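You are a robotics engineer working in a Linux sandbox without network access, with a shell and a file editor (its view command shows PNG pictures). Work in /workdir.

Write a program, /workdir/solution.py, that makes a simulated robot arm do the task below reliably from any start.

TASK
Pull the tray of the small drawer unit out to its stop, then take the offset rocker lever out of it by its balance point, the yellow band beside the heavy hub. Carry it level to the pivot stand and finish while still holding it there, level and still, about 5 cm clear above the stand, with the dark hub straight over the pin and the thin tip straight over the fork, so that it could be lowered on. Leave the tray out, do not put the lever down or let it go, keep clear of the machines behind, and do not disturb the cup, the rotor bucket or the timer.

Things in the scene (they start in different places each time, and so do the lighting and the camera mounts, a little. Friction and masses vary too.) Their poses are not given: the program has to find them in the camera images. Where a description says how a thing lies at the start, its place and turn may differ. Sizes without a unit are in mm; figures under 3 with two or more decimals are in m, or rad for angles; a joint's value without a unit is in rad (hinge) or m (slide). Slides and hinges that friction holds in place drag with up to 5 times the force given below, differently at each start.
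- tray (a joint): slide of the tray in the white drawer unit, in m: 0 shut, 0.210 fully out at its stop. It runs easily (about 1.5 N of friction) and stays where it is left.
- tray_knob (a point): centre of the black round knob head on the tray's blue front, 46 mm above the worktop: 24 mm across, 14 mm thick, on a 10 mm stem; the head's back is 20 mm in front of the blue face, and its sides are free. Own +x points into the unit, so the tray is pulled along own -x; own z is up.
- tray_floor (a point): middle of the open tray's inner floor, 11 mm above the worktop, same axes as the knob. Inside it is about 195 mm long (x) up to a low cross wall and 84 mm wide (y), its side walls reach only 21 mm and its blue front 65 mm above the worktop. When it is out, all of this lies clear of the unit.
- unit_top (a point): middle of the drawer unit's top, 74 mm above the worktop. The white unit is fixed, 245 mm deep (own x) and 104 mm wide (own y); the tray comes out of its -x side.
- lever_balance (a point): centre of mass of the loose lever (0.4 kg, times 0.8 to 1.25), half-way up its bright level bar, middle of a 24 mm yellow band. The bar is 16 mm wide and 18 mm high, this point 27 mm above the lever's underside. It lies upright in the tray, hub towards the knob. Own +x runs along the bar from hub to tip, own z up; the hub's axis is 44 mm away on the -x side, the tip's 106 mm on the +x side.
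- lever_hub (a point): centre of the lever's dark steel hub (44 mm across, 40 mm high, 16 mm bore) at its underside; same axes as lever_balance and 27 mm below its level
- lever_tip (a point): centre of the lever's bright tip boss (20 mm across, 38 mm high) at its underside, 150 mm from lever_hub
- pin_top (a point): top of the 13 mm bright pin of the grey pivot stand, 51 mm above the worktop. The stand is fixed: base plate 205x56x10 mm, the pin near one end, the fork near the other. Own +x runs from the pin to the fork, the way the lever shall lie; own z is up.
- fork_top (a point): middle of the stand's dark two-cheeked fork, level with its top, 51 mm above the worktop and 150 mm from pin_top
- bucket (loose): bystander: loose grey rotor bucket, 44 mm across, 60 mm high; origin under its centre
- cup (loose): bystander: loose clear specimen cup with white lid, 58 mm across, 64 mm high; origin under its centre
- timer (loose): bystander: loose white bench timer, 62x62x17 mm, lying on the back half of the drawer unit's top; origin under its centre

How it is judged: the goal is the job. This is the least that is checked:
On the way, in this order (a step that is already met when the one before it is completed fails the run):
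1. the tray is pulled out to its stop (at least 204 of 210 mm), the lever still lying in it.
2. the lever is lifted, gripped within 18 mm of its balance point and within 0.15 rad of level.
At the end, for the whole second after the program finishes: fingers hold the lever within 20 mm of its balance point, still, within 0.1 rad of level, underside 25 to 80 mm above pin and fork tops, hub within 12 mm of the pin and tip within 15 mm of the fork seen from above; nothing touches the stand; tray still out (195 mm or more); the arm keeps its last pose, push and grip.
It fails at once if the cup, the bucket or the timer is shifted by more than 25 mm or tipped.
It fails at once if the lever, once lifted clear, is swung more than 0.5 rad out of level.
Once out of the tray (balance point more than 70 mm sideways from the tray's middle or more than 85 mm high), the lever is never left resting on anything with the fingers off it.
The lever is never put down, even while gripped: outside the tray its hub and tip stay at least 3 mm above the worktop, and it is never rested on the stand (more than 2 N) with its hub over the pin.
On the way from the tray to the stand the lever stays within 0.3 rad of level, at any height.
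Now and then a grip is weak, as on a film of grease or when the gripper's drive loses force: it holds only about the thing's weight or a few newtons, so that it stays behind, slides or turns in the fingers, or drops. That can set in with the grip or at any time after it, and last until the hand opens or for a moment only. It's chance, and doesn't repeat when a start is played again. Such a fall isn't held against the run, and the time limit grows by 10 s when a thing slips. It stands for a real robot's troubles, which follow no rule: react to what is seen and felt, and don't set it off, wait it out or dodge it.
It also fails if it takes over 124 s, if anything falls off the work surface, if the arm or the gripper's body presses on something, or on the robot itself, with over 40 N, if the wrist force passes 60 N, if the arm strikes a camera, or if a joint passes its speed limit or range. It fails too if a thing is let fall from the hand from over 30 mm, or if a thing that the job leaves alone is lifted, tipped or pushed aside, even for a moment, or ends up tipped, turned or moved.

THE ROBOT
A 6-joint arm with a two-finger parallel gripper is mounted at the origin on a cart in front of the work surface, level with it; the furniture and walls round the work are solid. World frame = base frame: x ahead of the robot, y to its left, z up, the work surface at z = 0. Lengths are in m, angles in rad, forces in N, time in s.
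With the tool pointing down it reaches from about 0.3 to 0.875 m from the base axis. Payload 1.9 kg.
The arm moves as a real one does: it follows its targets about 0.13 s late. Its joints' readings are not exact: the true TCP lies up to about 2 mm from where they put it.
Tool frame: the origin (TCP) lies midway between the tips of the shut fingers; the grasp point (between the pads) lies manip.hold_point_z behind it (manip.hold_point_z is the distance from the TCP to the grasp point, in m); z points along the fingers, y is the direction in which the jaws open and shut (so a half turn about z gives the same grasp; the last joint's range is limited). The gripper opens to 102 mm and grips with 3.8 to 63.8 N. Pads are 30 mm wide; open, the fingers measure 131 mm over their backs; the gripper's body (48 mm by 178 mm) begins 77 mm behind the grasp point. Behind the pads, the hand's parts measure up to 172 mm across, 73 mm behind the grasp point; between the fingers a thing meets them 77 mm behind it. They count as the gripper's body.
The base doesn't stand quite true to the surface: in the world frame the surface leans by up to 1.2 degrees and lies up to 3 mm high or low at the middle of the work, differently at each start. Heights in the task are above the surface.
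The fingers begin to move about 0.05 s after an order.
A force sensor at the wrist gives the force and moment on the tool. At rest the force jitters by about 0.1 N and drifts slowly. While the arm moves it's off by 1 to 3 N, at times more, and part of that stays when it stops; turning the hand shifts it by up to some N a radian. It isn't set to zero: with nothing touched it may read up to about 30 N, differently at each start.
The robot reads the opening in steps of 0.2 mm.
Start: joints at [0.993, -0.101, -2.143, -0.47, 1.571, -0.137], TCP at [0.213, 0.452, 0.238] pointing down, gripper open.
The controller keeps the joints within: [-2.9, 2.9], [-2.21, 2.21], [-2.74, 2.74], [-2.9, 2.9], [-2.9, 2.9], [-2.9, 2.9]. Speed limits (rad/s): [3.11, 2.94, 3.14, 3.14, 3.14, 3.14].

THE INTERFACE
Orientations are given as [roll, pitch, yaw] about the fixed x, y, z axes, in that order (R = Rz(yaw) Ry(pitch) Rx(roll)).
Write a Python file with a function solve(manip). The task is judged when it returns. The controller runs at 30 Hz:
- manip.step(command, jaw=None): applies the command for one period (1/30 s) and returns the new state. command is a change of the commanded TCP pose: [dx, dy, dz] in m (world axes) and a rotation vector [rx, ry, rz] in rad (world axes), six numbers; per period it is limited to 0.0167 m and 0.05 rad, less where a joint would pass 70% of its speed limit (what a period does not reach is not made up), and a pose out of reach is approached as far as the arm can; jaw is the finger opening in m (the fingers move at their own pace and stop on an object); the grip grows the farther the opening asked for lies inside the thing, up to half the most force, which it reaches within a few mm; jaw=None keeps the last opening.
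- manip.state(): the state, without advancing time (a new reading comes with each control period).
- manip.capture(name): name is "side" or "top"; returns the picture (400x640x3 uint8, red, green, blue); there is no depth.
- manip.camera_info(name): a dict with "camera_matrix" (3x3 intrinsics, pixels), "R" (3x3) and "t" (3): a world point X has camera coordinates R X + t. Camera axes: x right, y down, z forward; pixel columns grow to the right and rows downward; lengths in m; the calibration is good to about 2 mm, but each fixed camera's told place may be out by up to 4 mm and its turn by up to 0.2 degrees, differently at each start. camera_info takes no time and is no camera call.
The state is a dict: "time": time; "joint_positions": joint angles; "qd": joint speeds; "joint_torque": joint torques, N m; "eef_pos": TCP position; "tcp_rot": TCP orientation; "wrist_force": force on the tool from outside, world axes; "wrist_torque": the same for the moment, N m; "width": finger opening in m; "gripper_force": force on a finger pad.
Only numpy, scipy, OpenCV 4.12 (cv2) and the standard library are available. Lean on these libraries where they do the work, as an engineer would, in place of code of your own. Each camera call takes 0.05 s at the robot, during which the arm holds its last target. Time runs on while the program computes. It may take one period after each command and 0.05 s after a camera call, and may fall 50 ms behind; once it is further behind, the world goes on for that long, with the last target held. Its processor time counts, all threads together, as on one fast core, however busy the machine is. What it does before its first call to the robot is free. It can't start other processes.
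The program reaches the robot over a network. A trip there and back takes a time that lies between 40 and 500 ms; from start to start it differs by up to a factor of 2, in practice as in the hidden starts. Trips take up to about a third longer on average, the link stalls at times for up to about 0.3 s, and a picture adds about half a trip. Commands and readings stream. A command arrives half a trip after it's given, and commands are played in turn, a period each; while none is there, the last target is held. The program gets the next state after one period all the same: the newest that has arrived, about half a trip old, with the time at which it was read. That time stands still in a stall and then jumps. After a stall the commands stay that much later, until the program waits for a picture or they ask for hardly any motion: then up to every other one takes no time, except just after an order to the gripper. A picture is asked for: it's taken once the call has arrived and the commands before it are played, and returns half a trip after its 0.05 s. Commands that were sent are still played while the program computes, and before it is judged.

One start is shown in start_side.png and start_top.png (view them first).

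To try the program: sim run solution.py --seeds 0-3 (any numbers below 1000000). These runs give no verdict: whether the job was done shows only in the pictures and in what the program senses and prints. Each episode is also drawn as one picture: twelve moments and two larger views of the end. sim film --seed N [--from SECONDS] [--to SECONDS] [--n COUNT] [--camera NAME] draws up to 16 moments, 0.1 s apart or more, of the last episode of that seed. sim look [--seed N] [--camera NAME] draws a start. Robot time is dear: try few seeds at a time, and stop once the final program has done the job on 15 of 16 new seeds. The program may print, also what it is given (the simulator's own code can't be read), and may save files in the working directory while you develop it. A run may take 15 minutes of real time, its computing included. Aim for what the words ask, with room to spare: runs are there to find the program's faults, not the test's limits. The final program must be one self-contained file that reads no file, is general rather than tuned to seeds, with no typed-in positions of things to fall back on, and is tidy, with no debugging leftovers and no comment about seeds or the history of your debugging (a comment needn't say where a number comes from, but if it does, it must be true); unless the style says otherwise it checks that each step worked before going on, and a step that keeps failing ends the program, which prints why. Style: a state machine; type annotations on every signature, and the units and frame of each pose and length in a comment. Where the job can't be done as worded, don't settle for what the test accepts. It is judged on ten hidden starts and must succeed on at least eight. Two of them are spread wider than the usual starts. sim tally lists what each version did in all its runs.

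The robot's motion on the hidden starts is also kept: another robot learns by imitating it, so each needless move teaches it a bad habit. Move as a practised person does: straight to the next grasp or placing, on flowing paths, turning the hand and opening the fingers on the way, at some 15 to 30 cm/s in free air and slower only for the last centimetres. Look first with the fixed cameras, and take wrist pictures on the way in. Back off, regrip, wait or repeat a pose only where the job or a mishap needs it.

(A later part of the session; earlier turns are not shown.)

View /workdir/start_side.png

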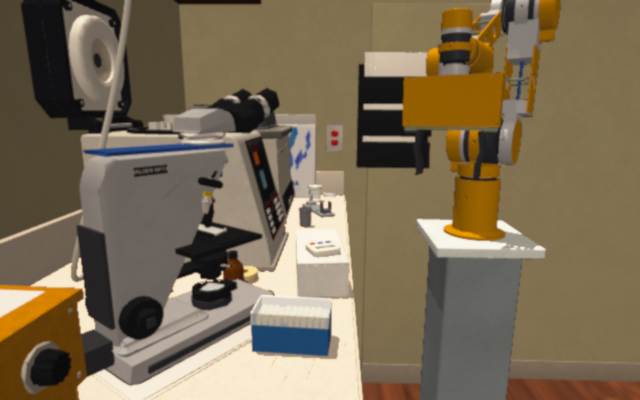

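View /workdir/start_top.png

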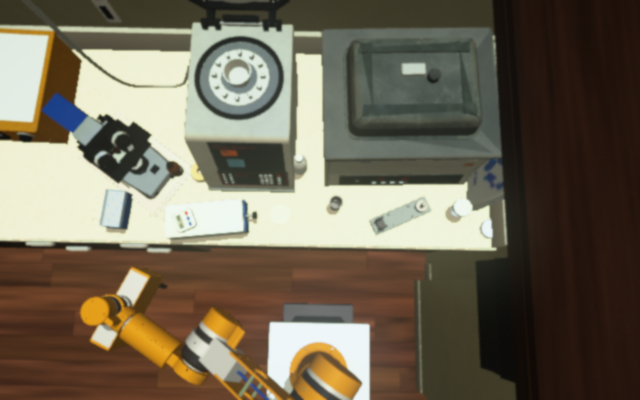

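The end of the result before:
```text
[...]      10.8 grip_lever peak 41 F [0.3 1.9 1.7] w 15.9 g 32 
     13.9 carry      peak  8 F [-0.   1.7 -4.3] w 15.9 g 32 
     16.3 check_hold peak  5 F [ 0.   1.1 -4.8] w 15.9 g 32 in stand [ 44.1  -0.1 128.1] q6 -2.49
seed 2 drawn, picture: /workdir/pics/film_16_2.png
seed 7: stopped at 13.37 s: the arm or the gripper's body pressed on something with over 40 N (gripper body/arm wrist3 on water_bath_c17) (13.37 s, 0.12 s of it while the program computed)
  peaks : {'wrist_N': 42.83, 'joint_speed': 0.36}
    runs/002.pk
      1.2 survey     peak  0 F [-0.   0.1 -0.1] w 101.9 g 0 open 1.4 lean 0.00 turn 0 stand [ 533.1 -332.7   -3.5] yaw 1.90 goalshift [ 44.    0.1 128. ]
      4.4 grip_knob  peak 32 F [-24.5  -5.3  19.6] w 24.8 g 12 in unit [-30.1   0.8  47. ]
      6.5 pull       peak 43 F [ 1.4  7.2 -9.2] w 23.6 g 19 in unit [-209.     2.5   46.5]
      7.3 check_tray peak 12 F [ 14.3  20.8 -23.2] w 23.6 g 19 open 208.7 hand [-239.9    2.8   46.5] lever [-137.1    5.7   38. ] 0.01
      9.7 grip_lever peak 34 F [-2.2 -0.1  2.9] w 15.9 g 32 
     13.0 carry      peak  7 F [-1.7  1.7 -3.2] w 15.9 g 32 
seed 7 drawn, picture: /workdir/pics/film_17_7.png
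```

```bash
cd /workdir; cat > pl.py <<'E'
import pickle,sys,numpy as np
from scipy.spatial.transform import Rotation as Ro
np.set_printoptions(precision=1,suppress=True,linewidth=220,formatter={'float':lambda v:'%6.1f'%v})
log,pics,d=pickle.load(open('runs/%03d.pk'%int(sys.argv[1]),'rb'))
t0,t1,st=float(sys.argv[2]),float(sys.argv[3]),int(sys.argv[4])
p,R=d['unit'];f0=log[0]['wrist_force'];m0=log[0]['wrist_torque']
for l in [l for l in log if t0<=l['time']<=t1][::st]:
    g=l['eef_pos']-Ro.from_euler('xyz',l['tcp_rot']).apply([0,0,.0115])
    print('%5.2f %-10s'%(l['time'],l['tag']),(l['cmd'][:3]-p)@R*1e3,(g-p)@R*1e3,(l['wrist_force']-f0)@R,(l['wrist_torque']-m0)@R*1e3,'%.1f %.1f'%(l['width']*1e3,l['gripper_force']))
E
python3 pl.py 0 4.2 9.3 3; python3 pl.py 0 10.4 13.5 2; python3 pl.py 2 4.2 8.3 3
```

View /workdir/pics/film_15_0.png

View /workdir/pics/film_16_2.png

```text
 4.22 grip_knob  [ -34.2    0.0   46.0] [ -43.5    0.6   69.5] [  -0.8    1.4    1.3] [  38.1  442.3  -48.9] 38.0 0.0
 4.32 grip_knob  [ -34.2    0.0   46.0] [ -39.6    1.0   56.6] [   0.1    1.7    0.6] [  37.7  453.7  -50.3] 38.0 0.0
 4.37 grip_knob  [ -34.2    0.0   46.0] [ -38.2    1.1   52.2] [   0.1    2.4    0.3] [  41.1  459.3  -65.6] 38.0 0.0
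 4.45 grip_knob  [ -34.2    0.0   46.0] [ -36.6    0.9   47.9] [   0.2    1.5    0.4] [  38.4  436.0  -69.3] 38.0 0.0
 4.55 grip_knob  [ -34.2    0.0   46.0] [ -35.2    0.1   46.9] [   0.2    1.5    1.1] [  16.8  442.7  -49.2] 37.4 0.0
 4.75 grip_knob  [ -34.2    0.0   46.0] [ -34.1   -0.8   47.9] [  -0.3    1.9    1.5] [  58.2  451.5  -47.5] 30.6 0.0
 4.83 grip_knob  [ -34.2    0.0   46.0] [ -34.0   -0.8   47.7] [  -0.1    1.9    1.1] [  47.9  443.3  -59.8] 27.8 0.0
 4.85 grip_knob  [ -34.2    0.0   46.0] [ -34.0   -0.7   47.6] [  -0.4    1.8    1.2] [  43.7  440.1  -38.4] 26.8 0.0
 4.95 pull       [ -34.2    0.0   46.0] [ -33.7   -0.2   47.2] [  -7.2   19.0   18.6] [3565.2  791.6 1060.2] 24.0 8.6
 5.05 pull       [ -34.9   -0.1   46.8] [ -33.6   -0.1   47.2] [  -7.5   16.3   16.4] [3017.4  943.4  874.8] 23.6 18.3
 5.14 pull       [ -38.8   -0.1   47.0] [ -33.6   -0.1   47.2] [  -7.5   16.2   16.3] [3022.6  932.2  871.0] 23.6 18.5
 5.24 pull       [ -47.6   -0.1   47.1] [ -33.6   -0.1   47.2] [  -7.5   16.2   16.4] [3029.9  942.2  902.0] 23.6 18.5
 5.41 pull       [ -60.6   -0.1   47.2] [ -33.6   -0.1   47.2] [  -7.4   16.2   16.4] [3017.9  958.7  873.3] 23.6 18.5
 5.51 pull       [ -75.5   -0.1   47.2] [ -33.6   -0.1   47.2] [  -7.5   16.2   16.4] [3019.5  946.4  885.5] 23.6 18.5
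 5.65 pull       [ -90.5   -0.1   47.2] [ -33.6   -0.1   47.2] [  -7.4   16.3   16.4] [3011.8  950.9  887.5] 23.6 18.5
 5.76 pull       [-105.5   -0.1   47.2] [ -33.6   -0.1   47.2] [  -7.5   16.2   16.3] [3027.0  940.0  877.9] 23.6 18.5
 5.86 pull       [-120.5   -0.1   47.2] [ -33.6   -0.0   47.3] [  -2.1    8.9    6.2] [1593.4  542.7  438.4] 23.6 18.6
 5.96 pull       [-135.5   -0.0   47.3] [ -34.7    0.1   47.4] [   8.5   -2.7   -8.0] [-576.8 -537.4 -349.2] 23.6 18.7
 5.97 pull       [-150.5    0.0   47.3] [ -35.4    0.1   47.4] [   8.3   -2.7   -7.8] [-584.5 -561.7 -356.9] 23.6 18.7
 6.05 pull       [-165.5    0.1   47.4] [ -40.0    0.1   47.4] [   9.1   -4.2   -9.6] [-906.3 -545.5 -536.8] 23.6 18.8
 6.15 pull       [-180.5    0.1   47.4] [ -50.4    0.1   47.3] [   9.4   -4.4  -10.4] [-1029.9 -520.7 -540.9] 23.6 18.8
 6.31 pull       [-195.5    0.1   47.3] [ -72.9    0.2   47.1] [   8.0   -3.2  -12.4] [-946.3 -382.3 -476.2] 23.6 18.8
 6.41 pull       [-209.7    0.2   47.2] [ -88.1    0.2   47.0] [   8.5   -4.0  -13.4] [-988.1 -308.1 -436.0] 23.6 18.8
 6.54 pull       [-222.0    0.2   47.1] [-108.2    0.3   46.9] [   7.8   -4.4  -15.0] [-1162.2 -215.9 -501.5] 23.6 18.8
 6.64 pull       [-231.6    0.2   47.0] [-123.2    0.3   46.8] [   8.5   -6.9  -17.0] [-1469.1 -121.3 -594.0] 23.6 18.8
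 6.70 pull       [-238.3    0.3   46.9] [-132.1    0.3   46.8] [   8.7   -9.7  -18.7] [-1791.8  -10.8 -678.8] 23.6 18.9
 6.80 pull       [-242.2    0.3   46.8] [-147.2    0.4   46.7] [   8.3  -10.5  -23.6] [-2311.4  244.1 -838.3] 23.6 19.0
 6.95 pull       [-243.8    0.4   46.7] [-169.8    0.5   46.5] [   8.6  -13.8  -27.3] [-2932.4  541.4 -1010.3] 23.6 19.1
 7.05 check_tray [-244.0    0.4   46.6] [-184.7    0.5   46.5] [   8.2  -15.8  -29.6] [-3259.5  660.5 -1133.0] 23.6 19.2
 7.12 check_tray [-244.0    0.4   46.6] [-195.7    0.5   46.4] [   9.1  -16.0  -30.2] [-3365.3  739.0 -1166.5] 23.6 19.2
 8.20 grip_lever [-244.0    0.4   46.6] [-239.6    0.7   46.2] [  22.3  -24.3  -35.5] [-4619.2 -1490.8 -1601.0] 23.6 19.7
 8.29 grip_lever [-244.0    0.4   46.6] [-239.6    0.7   46.2] [  22.4  -24.3  -35.6] [-4606.3 -1491.9 -1570.9] 23.6 19.7
 8.39 grip_lever [-244.0    0.4   47.0] [-239.6    0.7   46.2] [  22.3  -24.2  -35.5] [-4612.8 -1479.8 -1583.5] 23.6 19.7
 8.49 grip_lever [-244.0    0.4   51.8] [-239.6    0.7   46.2] [  22.3  -24.3  -35.6] [-4613.2 -1497.1 -1578.5] 23.6 19.7
 8.51 grip_lever [-243.9    0.5   65.0] [-239.6    0.7   46.2] [  22.4  -24.3  -35.6] [-4592.8 -1473.6 -1587.8] 23.6 19.7
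 8.58 grip_lever [-243.9    0.6   87.0] [-239.6    0.7   46.2] [  22.4  -24.3  -35.5] [-4600.2 -1512.2 -1583.1] 23.6 19.7
 8.68 grip_lever [-231.9    1.2  108.9] [-239.6    0.7   46.2] [  22.4  -24.2  -35.6] [-4596.5 -1494.8 -1586.0] 23.6 19.7
 8.92 grip_lever [-204.7    2.7  114.6] [-243.1   -0.2   47.2] [   0.1    1.8    1.5] [  44.3  424.9  -60.4] 34.4 0.0
 8.97 grip_lever [-176.7    4.1  114.9] [-243.3   -0.3   47.4] [  -0.3    1.9    1.6] [  29.1  458.8  -50.3] 35.3 0.0
 9.03 grip_lever [-149.4    5.5  110.7] [-243.5   -0.3   47.5] [  -0.2    1.9    1.3] [  60.3  467.2  -39.0] 35.9 0.0
 9.12 grip_lever [-131.6    6.4   94.3] [-243.6    0.1   48.3] [  -0.2    1.7    1.1] [  24.8  451.1  -50.5] 35.9 0.0
 9.30 grip_lever [-131.4    6.3   72.8] [-243.3    2.3   62.3] [  -0.5    1.9   -0.5] [  32.3  470.4  -53.6] 35.9 0.0
10.47 grip_lever [-131.5    6.2   38.0] [-131.2    6.6   39.2] [   0.4    1.5   -0.1] [  25.2  -72.0  -15.0] 33.3 0.0
10.53 grip_lever [-131.5    6.2   38.0] [-131.1    6.0   39.6] [   0.1    1.6    0.2] [  15.7  -73.2   -7.8] 27.8 0.0
10.59 grip_lever [-131.5    6.2   38.0] [-131.0    5.6   39.9] [   0.2    1.7    0.3] [  16.2  -71.0   -5.9] 22.7 0.0
10.66 grip_lever [-131.5    6.2   38.0] [-131.0    5.5   39.9] [  -0.1    1.2    0.8] [ -70.2  -77.4  364.8] 16.6 16.0
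10.72 carry      [-131.5    6.2   38.0] [-131.0    5.3   39.9] [  -0.8    4.4    6.5] [ 663.6   96.4   -0.9] 15.9 31.8
10.79 carry      [-131.5    6.2   38.3] [-131.0    5.2   39.9] [  -1.0    5.2    8.4] [ 790.2  129.8   22.9] 15.9 31.8
10.81 carry      [-131.5    6.2   40.2] [-131.0    5.2   39.9] [  -1.0    5.1    8.4] [ 813.2  144.8   -0.4] 15.9 31.8
10.86 carry      [-131.5    6.3   44.7] [-131.0    5.1   39.9] [  -0.1    1.4    2.6] [ -21.6  -12.7   17.8] 15.9 31.9
10.93 carry      [-131.5    6.3   52.5] [-131.0    5.2   39.8] [   0.1    1.0    1.9] [ -72.4  -90.7    7.2] 15.9 16.7
10.99 carry      [-131.5    6.3   63.3] [-131.0    5.1   39.6] [   0.2    0.4    1.7] [-241.9  -63.9   -9.3] 15.9 16.1
11.09 carry      [-131.4    6.4   76.6] [-131.0    5.2   39.4] [   0.0    0.2    1.7] [-266.7  -90.4    7.1] 15.9 16.0
11.16 carry      [-131.4    6.4   91.2] [-131.0    5.3   39.2] [   0.2    0.5    1.6] [-265.0  -83.4  -19.4] 15.9 16.0
11.22 carry      [-131.8    6.4  105.8] [-131.0    5.3   39.1] [   0.1    0.3    1.6] [-270.5  -67.5  -17.0] 15.9 16.0
11.31 carry      [-136.0    5.5  119.7] [-131.0    5.4   39.1] [   0.0    0.4    1.5] [-261.7  -80.2    8.3] 15.9 16.0
11.38 carry      [-145.7    3.4  130.4] [-131.1    5.4   39.1] [  -0.0    0.4    1.6] [-298.9  -86.8    6.7] 15.9 16.0
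11.44 carry      [-158.8    0.6  136.3] [-131.1    5.7   38.8] [  -0.1    0.3    1.0] [-319.6  -83.7    2.9] 15.9 16.0
11.54 carry      [-172.9   -2.4  138.6] [-131.4    6.9   39.7] [  -0.3    1.1   -3.0] [-157.0  -66.3   -8.9] 15.9 16.0
11.61 carry      [-187.2   -5.5  138.8] [-131.5    7.4   43.8] [  -0.3    1.6   -2.4] [-163.3  -54.8  -13.5] 15.9 16.0
11.68 carry      [-201.6   -8.6  138.6] [-131.5    7.4   51.2] [  -0.7    2.5   -1.7] [ 143.8  -68.1   -1.1] 15.9 16.0
11.72 carry      [-215.9  -11.7  138.3] [-131.4    7.2   58.4] [  -0.7    1.3   -0.8] [  12.1  -45.7    4.6] 14.9 15.6
11.74 carry      [-230.2  -14.7  137.9] [-131.4    7.2   60.9] [  -1.6    1.2   -0.9] [  30.2  -67.4  -12.3] 12.9 0.0
11.81 carry      [-244.6  -17.8  137.5] [-131.4    7.6   72.0] [  -0.5    2.3   -0.5] [   5.0  -49.6   -9.4] 9.3 0.0
11.88 carry      [-253.5  -19.8  137.2] [-131.3    7.5   85.7] [  -0.9    2.5   -0.8] [   2.2  -81.3    1.8] 8.3 0.0
 4.20 grip_knob  [ -31.4   -0.0   46.0] [ -31.4   -0.7   47.5] [  -0.4    0.7    0.6] [  32.9  212.8   36.7] 31.8 0.0
 4.30 grip_knob  [ -31.4   -0.0   46.0] [ -31.3   -0.6   47.3] [  -0.7    1.4    1.1] [ 182.2  246.6   87.1] 28.4 0.4
 4.33 grip_knob  [ -31.4   -0.0   46.0] [ -31.1   -0.3   47.1] [  -7.0   17.8   14.0] [3554.9  658.8 1119.1] 27.2 8.6
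 4.43 pull       [ -31.4   -0.0   46.0] [ -29.9    1.1   47.0] [ -11.7   26.3   26.3] [5386.1  912.0 1730.5] 24.2 13.1
 4.54 pull       [ -32.0    0.7   46.6] [ -29.9    1.3   46.9] [ -13.4   28.7   29.5] [5886.1 1054.8 1862.4] 23.6 18.4
 4.64 pull       [ -35.9    1.1   46.8] [ -29.9    1.3   46.9] [ -13.4   28.8   29.6] [5873.9 1057.7 1883.6] 23.6 18.9
 4.77 pull       [ -44.7    1.2   46.9] [ -29.9    1.3   46.9] [ -13.3   28.8   29.6] [5888.3 1058.8 1886.4] 23.6 19.0
 4.88 pull       [ -57.7    1.3   46.9] [ -29.9    1.3   46.9] [ -13.4   28.7   29.6] [5891.0 1049.7 1886.4] 23.6 19.0
 4.98 pull       [ -72.6    1.3   46.9] [ -29.9    1.3   46.9] [ -13.4   28.8   29.6] [5896.1 1063.1 1869.9] 23.6 19.0
 5.09 pull       [ -87.6    1.3   46.9] [ -30.0    1.4   47.1] [  -1.4   14.5   11.1] [3075.4 -115.8  988.5] 23.6 18.5
 5.18 pull       [-102.6    1.4   47.1] [ -30.8    1.6   47.2] [   5.9    0.1   -3.0] [ 337.9 -738.5   55.9] 23.6 18.8
 5.27 pull       [-117.6    1.5   47.1] [ -34.5    1.6   47.2] [   6.9   -2.5   -3.3] [-142.3 -794.8 -125.6] 23.6 18.8
 5.36 pull       [-132.6    1.6   47.2] [ -42.5    1.7   47.2] [   6.2   -3.1   -5.0] [-255.1 -808.9 -169.2] 23.6 18.8
 5.46 pull       [-147.6    1.6   47.2] [ -55.1    1.7   47.1] [   7.4   -2.4   -5.4] [ -80.6 -724.6 -111.2] 23.6 18.7
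 5.59 pull       [-162.6    1.7   47.1] [ -74.8    1.8   47.0] [   7.0   -0.6   -7.3] [ 264.1 -686.0   30.5] 23.6 18.7
 5.69 pull       [-177.6    1.8   47.1] [ -89.9    1.9   47.0] [   6.4   -0.5   -7.4] [ 243.9 -654.3   36.2] 23.6 18.7
 5.77 pull       [-192.6    1.8   47.0] [-101.3    1.9   46.9] [   6.5    0.1   -7.5] [  78.0 -556.4   -2.3] 23.6 18.7
 5.87 pull       [-207.1    1.9   47.0] [-116.4    2.0   46.9] [   6.7   -1.3   -8.5] [-101.5 -485.7  -41.2] 23.6 18.7
 5.99 pull       [-219.8    2.0   46.9] [-135.3    2.1   46.8] [   6.2   -1.6   -9.7] [-121.6 -469.7  -39.1] 23.6 18.7
 6.05 pull       [-230.0    2.1   46.8] [-144.0    2.2   46.8] [   6.9   -1.7  -10.6] [-118.7 -447.1  -38.9] 23.6 18.7
 6.10 pull       [-237.3    2.1   46.8] [-151.5    2.2   46.7] [   6.0   -1.5   -9.4] [ -97.0 -457.1  -40.1] 23.6 18.7
 6.20 pull       [-241.7    2.2   46.7] [-166.5    2.3   46.7] [   7.3   -1.7   -9.5] [ -66.9 -468.0  -27.5] 23.6 18.7
 6.33 pull       [-243.6    2.3   46.7] [-186.4    2.4   46.6] [   6.6   -1.0   -9.1] [ -18.7 -457.1  -12.1] 23.6 18.7
 6.49 pull       [-244.0    2.4   46.6] [-209.0    2.5   46.5] [   7.0   -1.1   -9.2] [  28.4 -372.0   33.5] 23.6 18.7
 6.57 check_tray [-244.0    2.4   46.6] [-218.3    2.5   46.4] [   6.1   -1.2  -10.1] [ -22.4 -299.7   36.3] 23.6 18.7
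 7.32 grip_lever [-244.0    2.4   46.6] [-239.9    2.8   46.5] [  20.9  -13.7  -23.4] [-2457.6 -2353.4 -837.0] 23.6 19.1
 7.42 grip_lever [-244.0    2.4   46.6] [-239.9    2.8   46.5] [  20.9  -13.5  -23.4] [-2447.1 -2350.5 -847.5] 23.6 19.1
 7.55 grip_lever [-244.0    2.4   46.6] [-239.9    2.8   46.5] [  20.8  -13.6  -23.5] [-2461.2 -2346.0 -863.7] 23.6 19.1
 7.62 grip_lever [-244.0    2.4   49.3] [-239.9    2.8   46.5] [  20.9  -13.7  -23.4] [-2447.5 -2351.5 -841.2] 23.6 19.1
 7.72 grip_lever [-243.8    2.4   59.5] [-239.9    2.8   46.5] [  20.9  -13.6  -23.5] [-2448.3 -2353.0 -856.4] 23.6 19.1
 7.82 grip_lever [-243.6    2.4   78.8] [-242.6    2.2   46.6] [   0.3    0.3    0.4] [  45.4  217.3   30.4] 29.3 0.0
 7.92 grip_lever [-239.7    2.6  104.0] [-243.3    1.8   47.1] [   0.0    0.6    0.5] [  60.8  220.3   33.7] 35.2 0.0
 8.03 grip_lever [-214.3    3.4  114.3] [-243.7    1.8   47.2] [  -0.2    0.5    0.4] [  38.9  228.0   36.4] 35.9 0.0
 8.12 grip_lever [-186.4    4.3  115.6] [-243.8    2.0   48.6] [   0.1    0.8    0.2] [  36.6  222.1   47.2] 35.9 0.0
 8.22 grip_lever [-158.7    5.1  112.4] [-243.8    2.9   51.1] [  -0.1    0.2   -0.6] [  25.3  256.0   64.4] 35.9 0.0
```

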